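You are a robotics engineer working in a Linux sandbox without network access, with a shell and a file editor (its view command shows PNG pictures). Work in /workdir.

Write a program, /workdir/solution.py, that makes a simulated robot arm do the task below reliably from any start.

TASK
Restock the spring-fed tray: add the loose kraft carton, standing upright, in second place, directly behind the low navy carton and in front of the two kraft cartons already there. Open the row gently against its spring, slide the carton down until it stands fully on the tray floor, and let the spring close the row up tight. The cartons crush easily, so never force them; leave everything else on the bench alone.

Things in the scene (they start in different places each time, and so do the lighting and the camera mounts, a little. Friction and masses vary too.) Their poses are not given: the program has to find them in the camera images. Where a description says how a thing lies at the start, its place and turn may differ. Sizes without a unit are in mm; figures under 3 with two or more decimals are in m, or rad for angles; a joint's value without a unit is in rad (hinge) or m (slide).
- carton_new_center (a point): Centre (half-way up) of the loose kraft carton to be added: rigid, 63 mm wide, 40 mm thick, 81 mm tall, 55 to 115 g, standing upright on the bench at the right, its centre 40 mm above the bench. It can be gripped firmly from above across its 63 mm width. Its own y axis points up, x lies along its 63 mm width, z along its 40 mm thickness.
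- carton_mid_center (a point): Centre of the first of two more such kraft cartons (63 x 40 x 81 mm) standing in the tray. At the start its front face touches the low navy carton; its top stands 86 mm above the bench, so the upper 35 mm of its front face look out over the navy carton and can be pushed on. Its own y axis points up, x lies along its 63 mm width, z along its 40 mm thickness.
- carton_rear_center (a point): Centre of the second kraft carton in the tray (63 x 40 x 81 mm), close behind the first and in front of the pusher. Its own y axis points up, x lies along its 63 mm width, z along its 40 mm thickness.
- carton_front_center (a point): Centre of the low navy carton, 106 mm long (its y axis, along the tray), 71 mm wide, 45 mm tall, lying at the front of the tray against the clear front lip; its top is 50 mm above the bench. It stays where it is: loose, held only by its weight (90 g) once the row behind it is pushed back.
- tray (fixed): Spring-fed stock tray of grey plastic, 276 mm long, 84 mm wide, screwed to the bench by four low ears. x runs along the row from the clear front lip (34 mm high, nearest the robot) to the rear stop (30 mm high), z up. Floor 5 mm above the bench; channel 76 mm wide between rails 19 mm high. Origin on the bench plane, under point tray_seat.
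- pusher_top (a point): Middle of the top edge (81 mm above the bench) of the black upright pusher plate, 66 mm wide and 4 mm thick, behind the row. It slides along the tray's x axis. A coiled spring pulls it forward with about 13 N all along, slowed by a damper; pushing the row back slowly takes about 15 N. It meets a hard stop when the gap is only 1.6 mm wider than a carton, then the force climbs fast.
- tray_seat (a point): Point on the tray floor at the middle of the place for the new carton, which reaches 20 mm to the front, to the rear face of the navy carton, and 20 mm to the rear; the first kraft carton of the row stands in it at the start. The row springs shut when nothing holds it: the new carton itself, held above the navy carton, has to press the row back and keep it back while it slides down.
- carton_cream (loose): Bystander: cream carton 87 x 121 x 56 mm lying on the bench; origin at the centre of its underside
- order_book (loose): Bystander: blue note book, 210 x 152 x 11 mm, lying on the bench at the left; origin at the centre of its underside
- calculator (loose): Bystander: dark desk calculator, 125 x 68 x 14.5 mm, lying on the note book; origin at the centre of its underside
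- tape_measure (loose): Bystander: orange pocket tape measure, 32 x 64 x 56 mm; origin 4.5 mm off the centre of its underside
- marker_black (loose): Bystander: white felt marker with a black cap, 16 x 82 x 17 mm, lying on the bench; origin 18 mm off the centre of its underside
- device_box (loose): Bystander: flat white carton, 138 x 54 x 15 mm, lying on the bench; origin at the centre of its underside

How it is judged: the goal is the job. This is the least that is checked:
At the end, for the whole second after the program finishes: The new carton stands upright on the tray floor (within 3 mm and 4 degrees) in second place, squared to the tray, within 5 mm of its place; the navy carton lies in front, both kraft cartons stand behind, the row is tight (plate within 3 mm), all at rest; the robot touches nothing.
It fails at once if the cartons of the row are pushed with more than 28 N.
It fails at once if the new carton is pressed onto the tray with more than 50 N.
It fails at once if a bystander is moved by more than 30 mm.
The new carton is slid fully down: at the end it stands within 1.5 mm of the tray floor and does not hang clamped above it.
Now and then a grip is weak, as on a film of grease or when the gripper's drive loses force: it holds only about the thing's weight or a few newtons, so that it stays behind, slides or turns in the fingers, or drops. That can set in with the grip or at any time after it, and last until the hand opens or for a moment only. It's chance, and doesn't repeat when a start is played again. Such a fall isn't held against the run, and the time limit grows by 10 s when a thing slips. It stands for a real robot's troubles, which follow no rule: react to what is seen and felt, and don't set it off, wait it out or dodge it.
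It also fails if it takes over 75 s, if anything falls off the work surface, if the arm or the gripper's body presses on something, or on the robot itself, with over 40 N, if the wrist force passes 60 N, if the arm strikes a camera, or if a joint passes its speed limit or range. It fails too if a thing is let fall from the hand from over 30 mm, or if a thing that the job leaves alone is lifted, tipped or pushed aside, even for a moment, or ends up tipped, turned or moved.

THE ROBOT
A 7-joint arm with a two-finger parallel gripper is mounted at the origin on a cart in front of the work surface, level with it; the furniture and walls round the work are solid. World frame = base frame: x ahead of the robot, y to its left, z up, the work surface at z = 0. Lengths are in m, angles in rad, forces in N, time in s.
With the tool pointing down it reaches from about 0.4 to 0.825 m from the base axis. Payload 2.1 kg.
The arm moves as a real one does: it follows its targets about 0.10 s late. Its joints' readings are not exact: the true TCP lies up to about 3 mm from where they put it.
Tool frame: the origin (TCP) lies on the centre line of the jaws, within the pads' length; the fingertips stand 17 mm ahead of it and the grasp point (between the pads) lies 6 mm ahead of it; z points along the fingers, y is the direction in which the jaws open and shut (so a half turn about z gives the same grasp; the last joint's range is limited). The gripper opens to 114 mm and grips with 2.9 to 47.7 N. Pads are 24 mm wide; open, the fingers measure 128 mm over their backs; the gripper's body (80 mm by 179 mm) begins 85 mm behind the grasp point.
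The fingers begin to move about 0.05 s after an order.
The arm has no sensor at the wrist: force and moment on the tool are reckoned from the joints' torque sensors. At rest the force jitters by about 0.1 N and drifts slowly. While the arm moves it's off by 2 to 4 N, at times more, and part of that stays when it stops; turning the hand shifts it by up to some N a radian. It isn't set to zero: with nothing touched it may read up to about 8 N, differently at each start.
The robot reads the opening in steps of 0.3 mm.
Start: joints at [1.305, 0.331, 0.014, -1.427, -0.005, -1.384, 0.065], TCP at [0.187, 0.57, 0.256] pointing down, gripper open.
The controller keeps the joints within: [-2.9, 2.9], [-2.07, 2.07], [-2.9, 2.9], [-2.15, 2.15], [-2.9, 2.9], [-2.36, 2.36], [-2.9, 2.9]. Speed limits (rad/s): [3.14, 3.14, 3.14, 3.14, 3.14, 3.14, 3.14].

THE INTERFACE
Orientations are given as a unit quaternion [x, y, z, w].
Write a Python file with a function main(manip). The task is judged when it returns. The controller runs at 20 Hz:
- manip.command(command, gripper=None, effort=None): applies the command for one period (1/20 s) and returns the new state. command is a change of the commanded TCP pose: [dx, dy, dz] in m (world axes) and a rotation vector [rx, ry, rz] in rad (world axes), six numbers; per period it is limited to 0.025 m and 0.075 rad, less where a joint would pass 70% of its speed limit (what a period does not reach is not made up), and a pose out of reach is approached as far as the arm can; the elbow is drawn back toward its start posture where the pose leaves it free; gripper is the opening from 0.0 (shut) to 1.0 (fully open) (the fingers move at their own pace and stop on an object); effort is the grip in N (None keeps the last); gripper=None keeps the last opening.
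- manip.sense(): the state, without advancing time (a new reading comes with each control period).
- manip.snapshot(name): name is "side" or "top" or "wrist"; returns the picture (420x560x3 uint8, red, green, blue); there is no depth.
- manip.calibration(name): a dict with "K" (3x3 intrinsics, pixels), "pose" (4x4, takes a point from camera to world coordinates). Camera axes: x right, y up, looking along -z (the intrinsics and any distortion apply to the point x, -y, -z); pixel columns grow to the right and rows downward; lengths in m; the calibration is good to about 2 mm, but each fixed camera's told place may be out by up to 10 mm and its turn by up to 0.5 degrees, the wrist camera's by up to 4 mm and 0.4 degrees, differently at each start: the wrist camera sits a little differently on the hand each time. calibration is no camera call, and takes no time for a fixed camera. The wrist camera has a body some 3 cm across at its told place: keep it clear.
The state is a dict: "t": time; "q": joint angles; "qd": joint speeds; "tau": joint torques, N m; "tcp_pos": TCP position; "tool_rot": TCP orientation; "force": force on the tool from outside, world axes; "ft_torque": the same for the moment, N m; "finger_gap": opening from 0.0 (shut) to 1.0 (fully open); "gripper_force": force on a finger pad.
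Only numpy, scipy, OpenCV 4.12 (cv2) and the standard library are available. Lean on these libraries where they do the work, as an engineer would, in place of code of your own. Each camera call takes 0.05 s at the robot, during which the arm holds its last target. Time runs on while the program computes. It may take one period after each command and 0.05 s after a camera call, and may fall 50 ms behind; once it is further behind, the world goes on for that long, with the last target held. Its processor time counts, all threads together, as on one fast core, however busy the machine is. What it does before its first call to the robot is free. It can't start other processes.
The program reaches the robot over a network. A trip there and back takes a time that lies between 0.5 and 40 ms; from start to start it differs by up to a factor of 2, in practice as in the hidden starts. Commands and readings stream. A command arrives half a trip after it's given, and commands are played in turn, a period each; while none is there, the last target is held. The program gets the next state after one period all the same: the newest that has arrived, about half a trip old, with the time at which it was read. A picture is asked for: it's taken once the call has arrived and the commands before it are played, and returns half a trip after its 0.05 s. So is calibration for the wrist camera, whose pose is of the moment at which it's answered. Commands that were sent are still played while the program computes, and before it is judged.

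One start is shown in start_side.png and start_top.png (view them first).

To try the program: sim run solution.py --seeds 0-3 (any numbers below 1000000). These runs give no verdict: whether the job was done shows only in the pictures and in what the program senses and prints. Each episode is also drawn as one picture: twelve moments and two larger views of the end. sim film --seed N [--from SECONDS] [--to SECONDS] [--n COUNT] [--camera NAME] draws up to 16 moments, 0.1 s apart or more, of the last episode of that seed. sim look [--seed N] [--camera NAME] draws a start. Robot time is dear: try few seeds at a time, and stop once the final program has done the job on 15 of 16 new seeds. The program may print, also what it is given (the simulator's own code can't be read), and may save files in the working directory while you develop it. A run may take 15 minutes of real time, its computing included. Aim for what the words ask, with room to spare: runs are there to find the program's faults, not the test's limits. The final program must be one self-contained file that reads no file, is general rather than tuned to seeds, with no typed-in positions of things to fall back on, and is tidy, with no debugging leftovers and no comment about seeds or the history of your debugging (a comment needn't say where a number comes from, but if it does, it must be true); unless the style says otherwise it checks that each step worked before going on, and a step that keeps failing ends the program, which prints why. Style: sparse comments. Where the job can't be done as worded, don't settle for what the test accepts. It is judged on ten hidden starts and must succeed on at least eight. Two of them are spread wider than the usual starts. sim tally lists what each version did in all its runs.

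View /workdir/start_side.png

View /workdir/start_top.png

```bash
cd /workdir; ls -la; sim --help; sim run --help; sim look --help; sim film --help; nproc; python3 -c "import cv2,scipy,numpy;print(cv2.__version__,scipy.__version__,numpy.__version__)"
```

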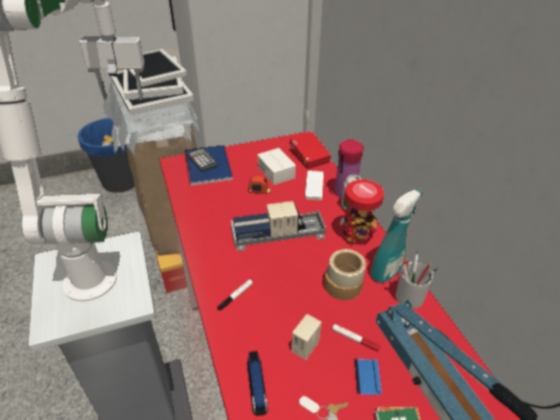

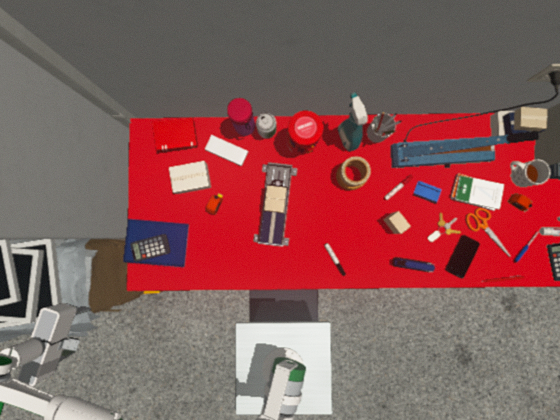

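```text
total 664
drwxr-xr-x  3 agent agent   4096 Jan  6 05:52 .
drwxr-xr-x 23 root  root    4096 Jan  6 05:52 ..
drwxr-xr-x  2 agent agent   4096 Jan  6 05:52 pics
-rw-r--r--  1 agent agent 267546 Jan  1  1970 start_side.png
-rw-r--r--  1 agent agent 395706 Jan  1  1970 start_top.png
usage: sim [-h] {run,look,film,tally} ...

positional arguments:
  {run,look,film,tally}

options:
  -h, --help            show this help message and exit
usage: sim run [-h] [--seeds SEEDS] [--film] program

positional arguments:
  program

options:
  -h, --help     show this help message and exit
  --seeds SEEDS
  --film
usage: sim look [-h] [--seed SEED] [--camera CAMERA]

options:
  -h, --help       show this help message and exit
  --seed SEED
  --camera CAMERA
usage: sim film [-h] [--seed SEED] [--from START] [--to STOP] [--n N]
                [--camera CAMERA]

options:
  -h, --help       show this help message and exit
  --seed SEED
  --from START
  --to STOP
  --n N
  --camera CAMERA
4
4.12.0 1.16.1 2.3.5
```

```bash
cd /workdir; for s in 1 2 3 4 5 6; do sim look --seed $s --camera top; done; sim look --seed 1 --camera wrist; sim look --seed 1; ls pics; sim tally
```

```text
picture: /workdir/pics/look_1.png
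picture: /workdir/pics/look_2.png
picture: /workdir/pics/look_3.png
picture: /workdir/pics/look_4.png
picture: /workdir/pics/look_5.png
picture: /workdir/pics/look_6.png
picture: /workdir/pics/look_7.png
picture: /workdir/pics/look_8.png
look_1.png
look_2.png
look_3.png
look_4.png
look_5.png
look_6.png
look_7.png
look_8.png
no runs yet
```

```bash
cd /workdir; python3 -c "
import cv2,numpy as np
ims=[cv2.imread(f'pics/look_{i}.png') for i in range(1,9)]
print([i.shape for i in ims])
ims=[cv2.resize(i,(840,630)) for i in ims]
cv2.imwrite('m1.png',np.vstack([np.hstack(ims[0:2]),np.hstack(ims[2:4])]))
cv2.imwrite('m2.png',np.vstack([np.hstack(ims[4:6]),np.hstack(ims[6:8])]))
"
```

View /workdir/m1.png

View /workdir/m2.png

```text
[(420, 560, 3), (420, 560, 3), (420, 560, 3), (420, 560, 3), (420, 560, 3), (420, 560, 3), (420, 560, 3), (420, 560, 3)]
```

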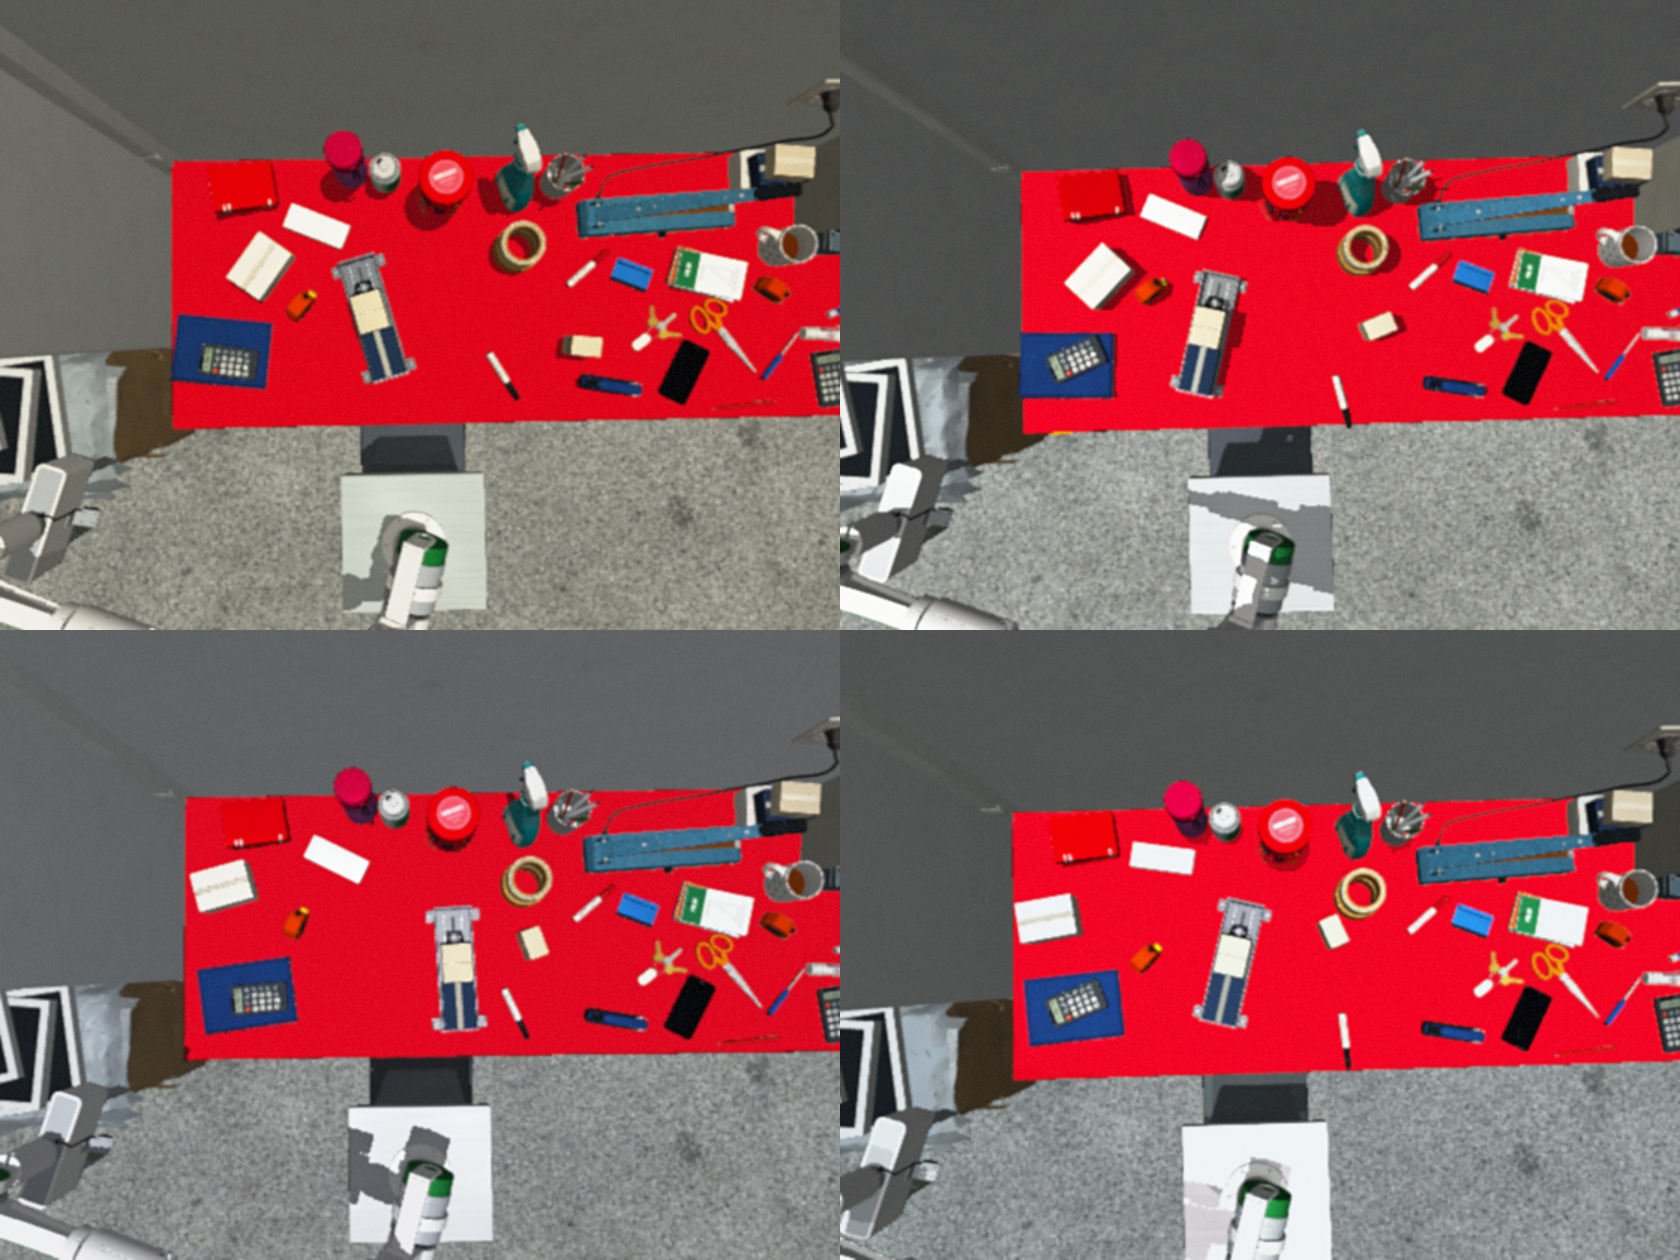

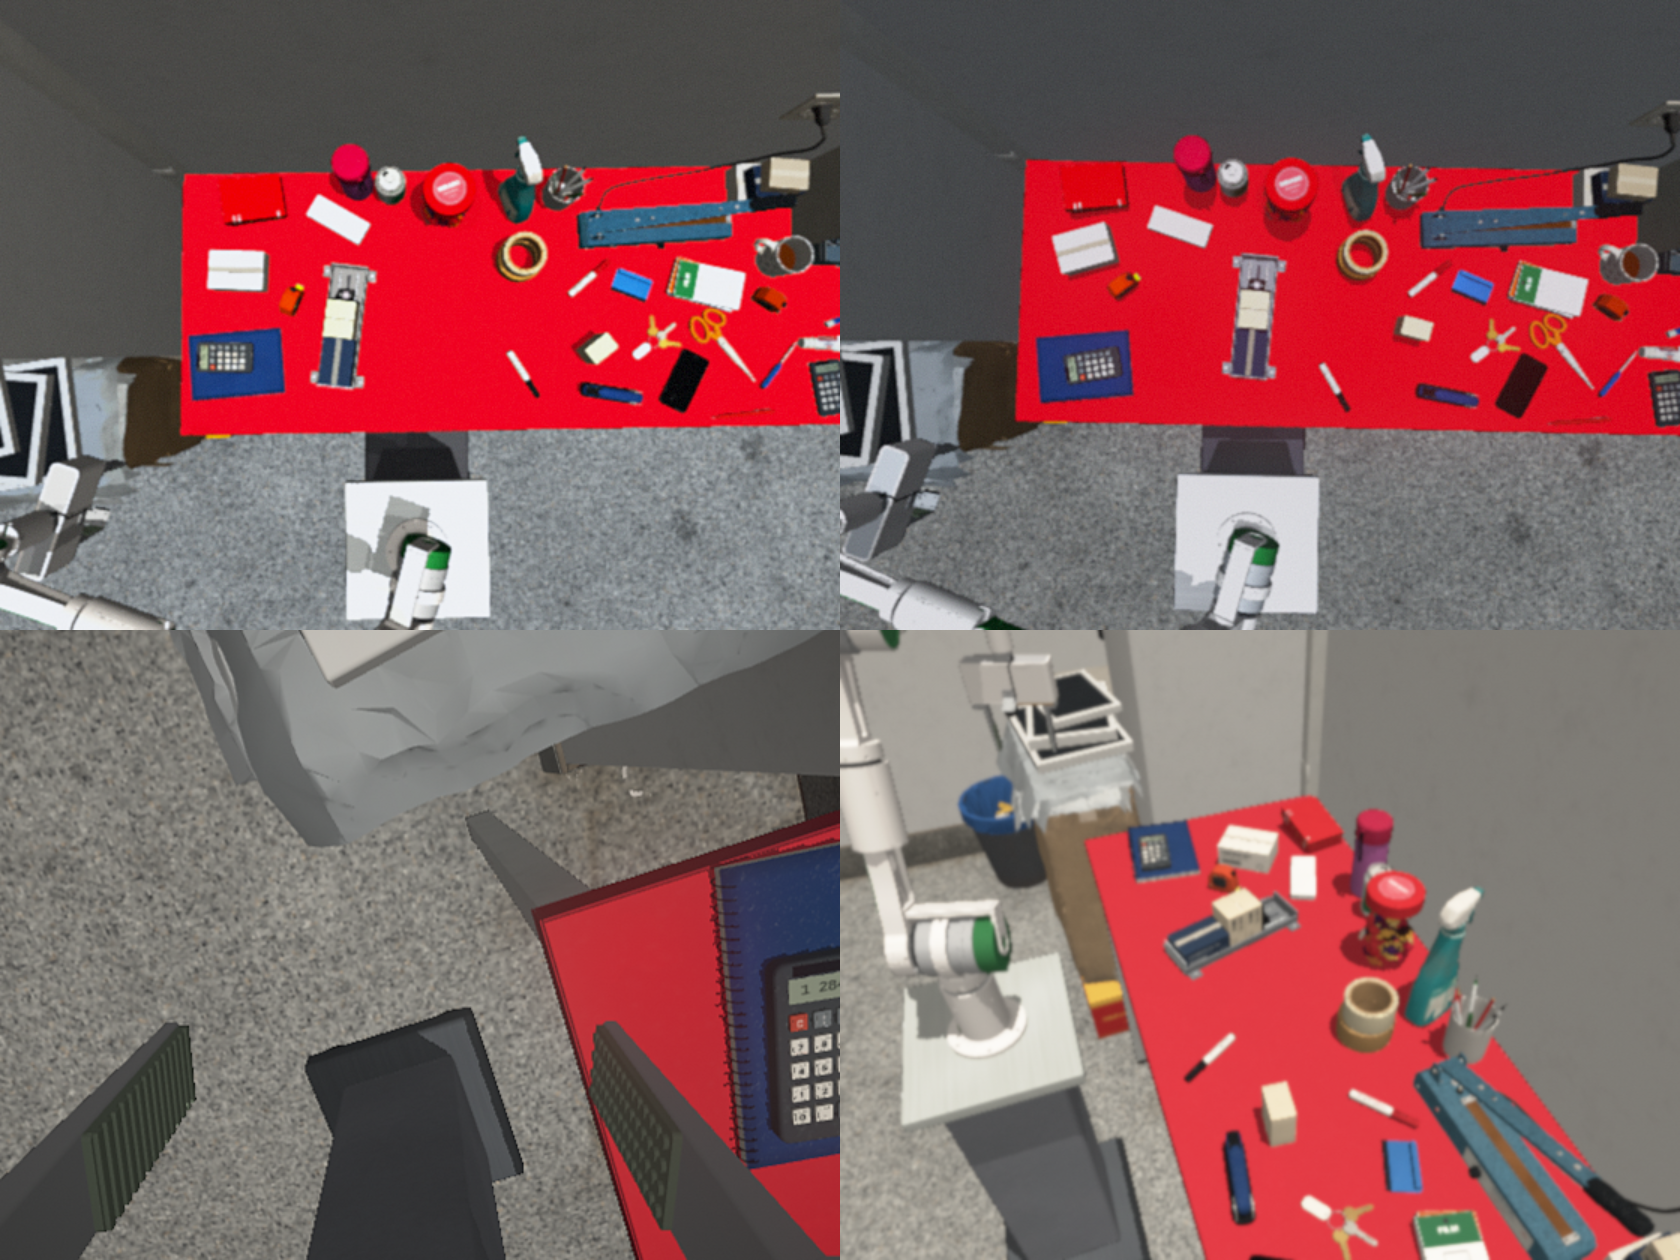

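```bash
cd /workdir; mkdir -p d; cat > p0.py <<'E'
import numpy as np, pickle, os, time
def main(m):
    np.set_printoptions(precision=4,suppress=True)
    s=m.sense(); print(s)
    out={'s':s}
    for n in ('top','side','wrist'):
        c=m.calibration(n); print(n,c); out[n]=(m.snapshot(n),c)
    print(os.getcwd(), m.sense()['t'])
    pickle.dump(out,open('/workdir/d/p0_%d.pkl'%int(time.time()*1000),'wb'))
E
sim run p0.py --seeds 1; ls d
```

```text
seed 1: ran (1.47 s)
  peaks (forces smoothed over 0.04 s; joint_speed as a share of its limit): {'wrist_N': 0.02, 'joint_speed': 0.0}
  printed:
    {'t': 0.0, 'q': array([ 1.3038,  0.3348,  0.0172, -1.4273, -0.0001, -1.3803,  0.0655]), 'qd': array([-0.0013, -0.0001,  0.0011,  0.0016,  0.0013,  0.001 ,  0.0007]), 'tau': array([  0.5089, -19.085 ,  -0.2274,  13.7578,  -0.3567,   0.5882,
            -0.078 ]), 'tcp_pos': array([0.1849, 0.5722, 0.2527]), 'tool_rot': array([ 0.8096,  0.587 , -0.0021, -0.0019]), 'force': array([-0.3229, -3.1527, -0.7548]), 'ft_torque': array([-0.1311,  0.039 , -0.1275]), 'gripper_force': 0.0, 'finger_gap': 1.0000176149374669}
    top {'K': array([[414.0521,   0.    , 278.8023],
           [  0.    , 414.0521, 206.7015],
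           [  0.    ,   0.    ,   1.    ]]), 'pose': array([[-0.0192,  0.9994, -0.0305,  0.4642],
           [-0.9998, -0.0191,  0.0039, -0.0031],
           [ 0.0033,  0.0305,  0.9995,  1.3837],
           [ 0.    ,  0.    ,  0.    ,  1.    ]])}
    side {'K': array([[458.8692,   0.    , 279.4322],
           [  0.    , 458.8692, 210.7249],
           [  0.    ,   0.    ,   1.    ]]), 'pose': array([[ 0.9416,  0.2427, -0.2336,  0.2138],
           [-0.3367,  0.6594, -0.6722, -0.9228],
           [-0.0091,  0.7115,  0.7026,  0.9869],
           [ 0.    ,  0.    ,  0.    ,  1.    ]])}
    wrist {'K': array([[451.2062,   0.    , 275.7868],
           [  0.    , 451.2062, 212.9801],
           [  0.    ,   0.    ,   1.    ]]), 'pose': array([[ 0.9504,  0.2977,  0.0901,  0.2141],
           [-0.311 ,  0.9147,  0.2582,  0.6471],
           [-0.0056, -0.2734,  0.9619,  0.4152],
           [ 0.    ,  0.    ,  0.    ,  1.    ]])}
    /workdir 0.1667
1 run
p0_1799214823185.pkl
```

```bash
cd /workdir; cat > t0.py <<'E'
import cv2,numpy as np,pickle,glob
d=pickle.load(open(glob.glob('d/p0*')[0],'rb'))
c=d['top'][1]
def rect(img,c,z,x0=0.25,x1=0.85,y0=-0.6,y1=0.45,r=0.001):
    xs=np.arange(x1,x0,-r); ys=np.arange(y1,y0,-r)
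    X,Y=np.meshgrid(xs,ys,indexing='ij')
    P=np.stack([X,Y,0*X+z],-1)
    T=c['pose'];K=c['K']
    p=(P-T[:3,3])@T[:3,:3]
    u=K[0,0]*p[...,0]/-p[...,2]+K[0,2]; v=K[1,1]*p[...,1]/p[...,2]+K[1,2]
    return cv2.remap(img,u.astype('f4'),v.astype('f4'),cv2.INTER_CUBIC)
a=rect(d['top'][0][...,::-1].copy(),c,0.083)
b=rect(cv2.imread('pics/look_4.png'),c,0.083)
cv2.imwrite('m1.png',cv2.resize(np.vstack([a,b]),None,fx=1.3,fy=1.3))
for i in range(1,7):
    im=cv2.imread(f'pics/look_{i}.png')
    print(i,im.shape)
E
python3 t0.py
```

View /workdir/m1.png

```text
1 (420, 560, 3)
2 (420, 560, 3)
3 (420, 560, 3)
4 (420, 560, 3)
5 (420, 560, 3)
6 (420, 560, 3)
```

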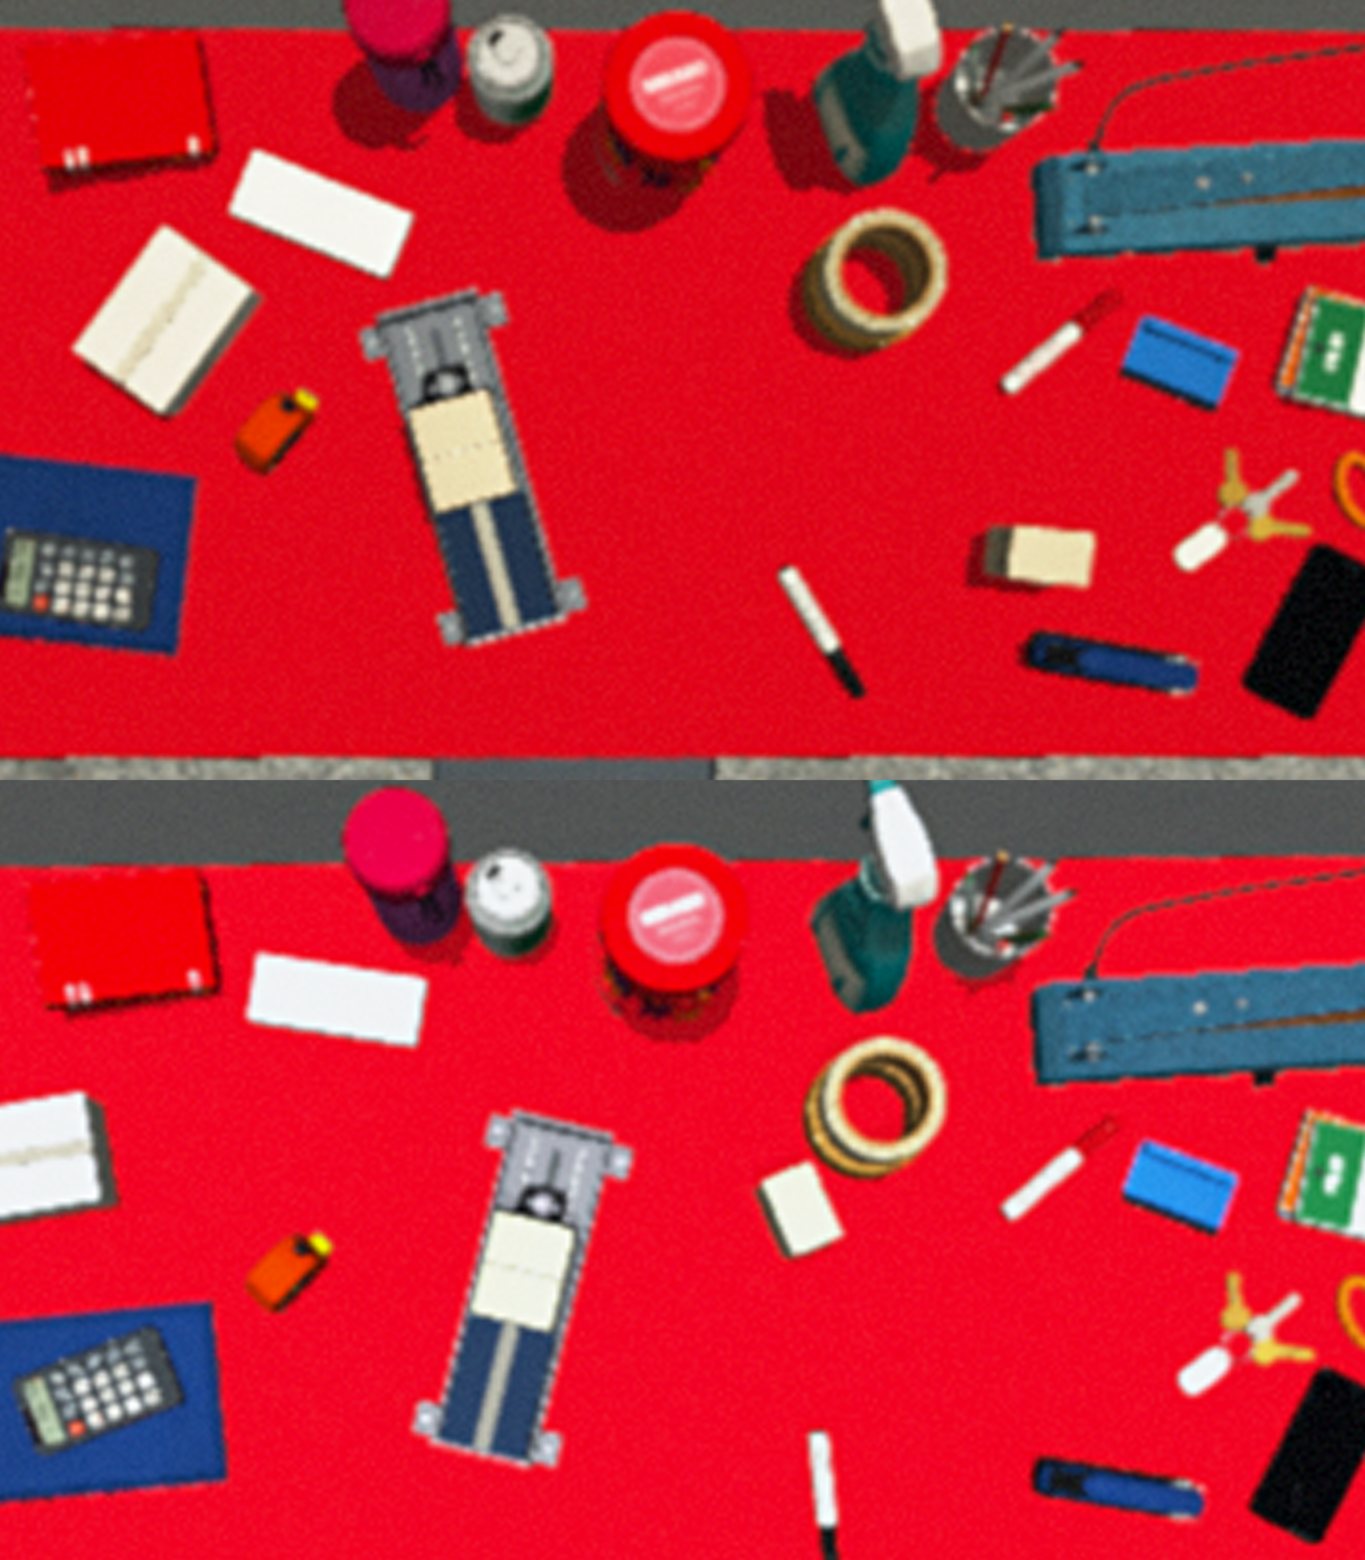

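```bash
cd /workdir; cat > p1.py <<'E'
import numpy as np, pickle, os, time, cv2
from scipy.spatial.transform import Rotation as Rot
def project(cam,P):
    T,K=cam['pose'],cam['K']
    p=(P-T[:3,3])@T[:3,:3]
    return np.stack([K[0,2]-K[0,0]*p[...,0]/p[...,2],K[1,2]+K[1,1]*p[...,1]/p[...,2]],-1)
def plan(img,cam,z,x0=.28,x1=.76,y0=-.58,y1=.32,r=.002):
    X,Y=np.meshgrid(np.arange(x0,x1,r),np.arange(y0,y1,r),indexing='ij')
    uv=project(cam,np.stack([X,Y,0*X+z],-1)).astype('f4')
    return cv2.remap(img,uv[...,0],uv[...,1],cv2.INTER_LINEAR),X,Y
def coarse(img,cam):
    im,X,Y=plan(img,cam,.084); im=im.astype('f4')/255
    r,g,b=im[...,0],im[...,1],im[...,2]
    pale=np.clip((np.minimum(r,g)-.45)/.15,0,1)
    navy=np.clip((b-r)/.06,0,1)*(g<.45)*(b<.6)
    def best(terms,angs,n):
        a=(np.arange(2*n+1)-n)*.002; A,B=np.meshgrid(a,a,indexing='ij'); out=[]
        for t in angs:
            u=A*np.cos(t)+B*np.sin(t); v=-A*np.sin(t)+B*np.cos(t)
            s=0
            for f,k in terms(u,v): s=s+cv2.filter2D(f,-1,k.astype('f4'),borderType=cv2.BORDER_CONSTANT)
            i=np.unravel_index(s.argmax(),s.shape); out.append((s[i],X[i],Y[i],t))
        return max(out)
    def box(u,v,a,b): return ((abs(u)<a)&(abs(v)<b))*1.
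    nm=lambda k:k/k.sum()
    def row(u,v):
        i=box(u-.02,v,.04,.0315); o=box(u-.02,v,.05,.0415)-i
        return [(pale,nm(i)-nm(o)),(navy.astype('f4'),nm(box(u+.073,v,.05,.034)))]
    def car(u,v):
        i=box(u,v,.02,.0315); o=box(u,v,.03,.0415)-i
        return [(pale,nm(i)-nm(o))]
    return best(row,np.radians(np.arange(-40,41,4)),68),best(car,np.radians(np.arange(-90,90,6)),28)
def down(yaw): return Rot.from_euler('z',yaw)*Rot.from_euler('x',np.pi)
class Arm:
    def __init__(s,m):
        s.m=m; s.s=m.sense(); s.p=s.s['tcp_pos'].copy(); s.R=Rot.from_quat(s.s['tool_rot']); s.log=[]
    def step(s,p,R,**k):
        s.s=s.m.command(np.r_[p-s.p,(R*s.R.inv()).as_rotvec()],**k); s.p=np.array(p); s.R=R; s.log.append((s.p,R.as_quat(),s.s))
    def move(s,p,R,v=.35):
        p0,R0=s.p,s.R; rv=(R*R0.inv()).as_rotvec(); d=np.linalg.norm(p-p0)
        T=max(1.5*d/v,1.5*np.linalg.norm(rv)/1.2,np.sqrt(6*d/1.)); n=int(T*20)+1
        for i in range(1,n+1):
            t=i/n; t=t*t*(3-2*t); s.step(p0+(p-p0)*t,Rot.from_rotvec(rv*t)*R0)
    def wait(s,n,**k):
        for i in range(n): s.step(s.p,s.R,**k)
def main(m):
    np.set_printoptions(precision=4,suppress=True)
    a=Arm(m); V=[]
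    def snap(n):
        V.append((n,m.snapshot(n),m.calibration(n),m.sense()))
    snap('top'); snap('side')
    row,car=coarse(V[0][1],V[0][2]); print(row,car,m.sense()['t'])
    for o in (row,car):
        ex=np.array([np.cos(o[3]),np.sin(o[3]),0])
        for dx,z in ((-.03,.2),(0,.14),(-.05,.14)):
            a.move(np.array([o[1],o[2],z])+dx*ex,down(o[3])); a.wait(8); snap('wrist')
            print(a.s['t'],a.s['tcp_pos']-a.p,(Rot.from_quat(a.s['tool_rot'])*a.R.inv()).as_rotvec(),a.s['force'],a.s['q'])
        a.move(a.p+[0,0,.06],a.R)
    pickle.dump((V,row,car,a.log),open('/workdir/d/p1_%d.pkl'%int(time.time()*1000),'wb'))
E
python3 -c "
from p1 import *
import glob
d=pickle.load(open(glob.glob('d/p0*')[0],'rb'))
for i in range(1,7):
    t=time.time();print(np.round(coarse(cv2.imread(f'pics/look_{i}.png')[...,::-1].copy(),d['top'][1]),3),time.time()-t)
"
```

```text
[[ 1.596  0.484  0.088  0.279]
 [ 0.939  0.422 -0.358 -0.105]] 0.6020264625549316
[[ 1.573  0.452  0.106 -0.209]
 [ 0.911  0.466 -0.26   0.419]] 0.525763750076294
[[ 1.341  0.434 -0.09   0.   ]
 [ 0.919  0.494 -0.25  -1.257]] 0.5374665260314941
[[ 1.513  0.454  0.054 -0.209]
 [ 0.91   0.52  -0.166 -1.152]] 0.5576846599578857
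[[ 1.526  0.47   0.16  -0.07 ]
 [ 0.927  0.418 -0.388  0.628]] 0.5055451393127441
[[ 1.456  0.486  0.004 -0.14 ]
 [ 0.927  0.46  -0.338 -0.314]] 0.5127825736999512
```

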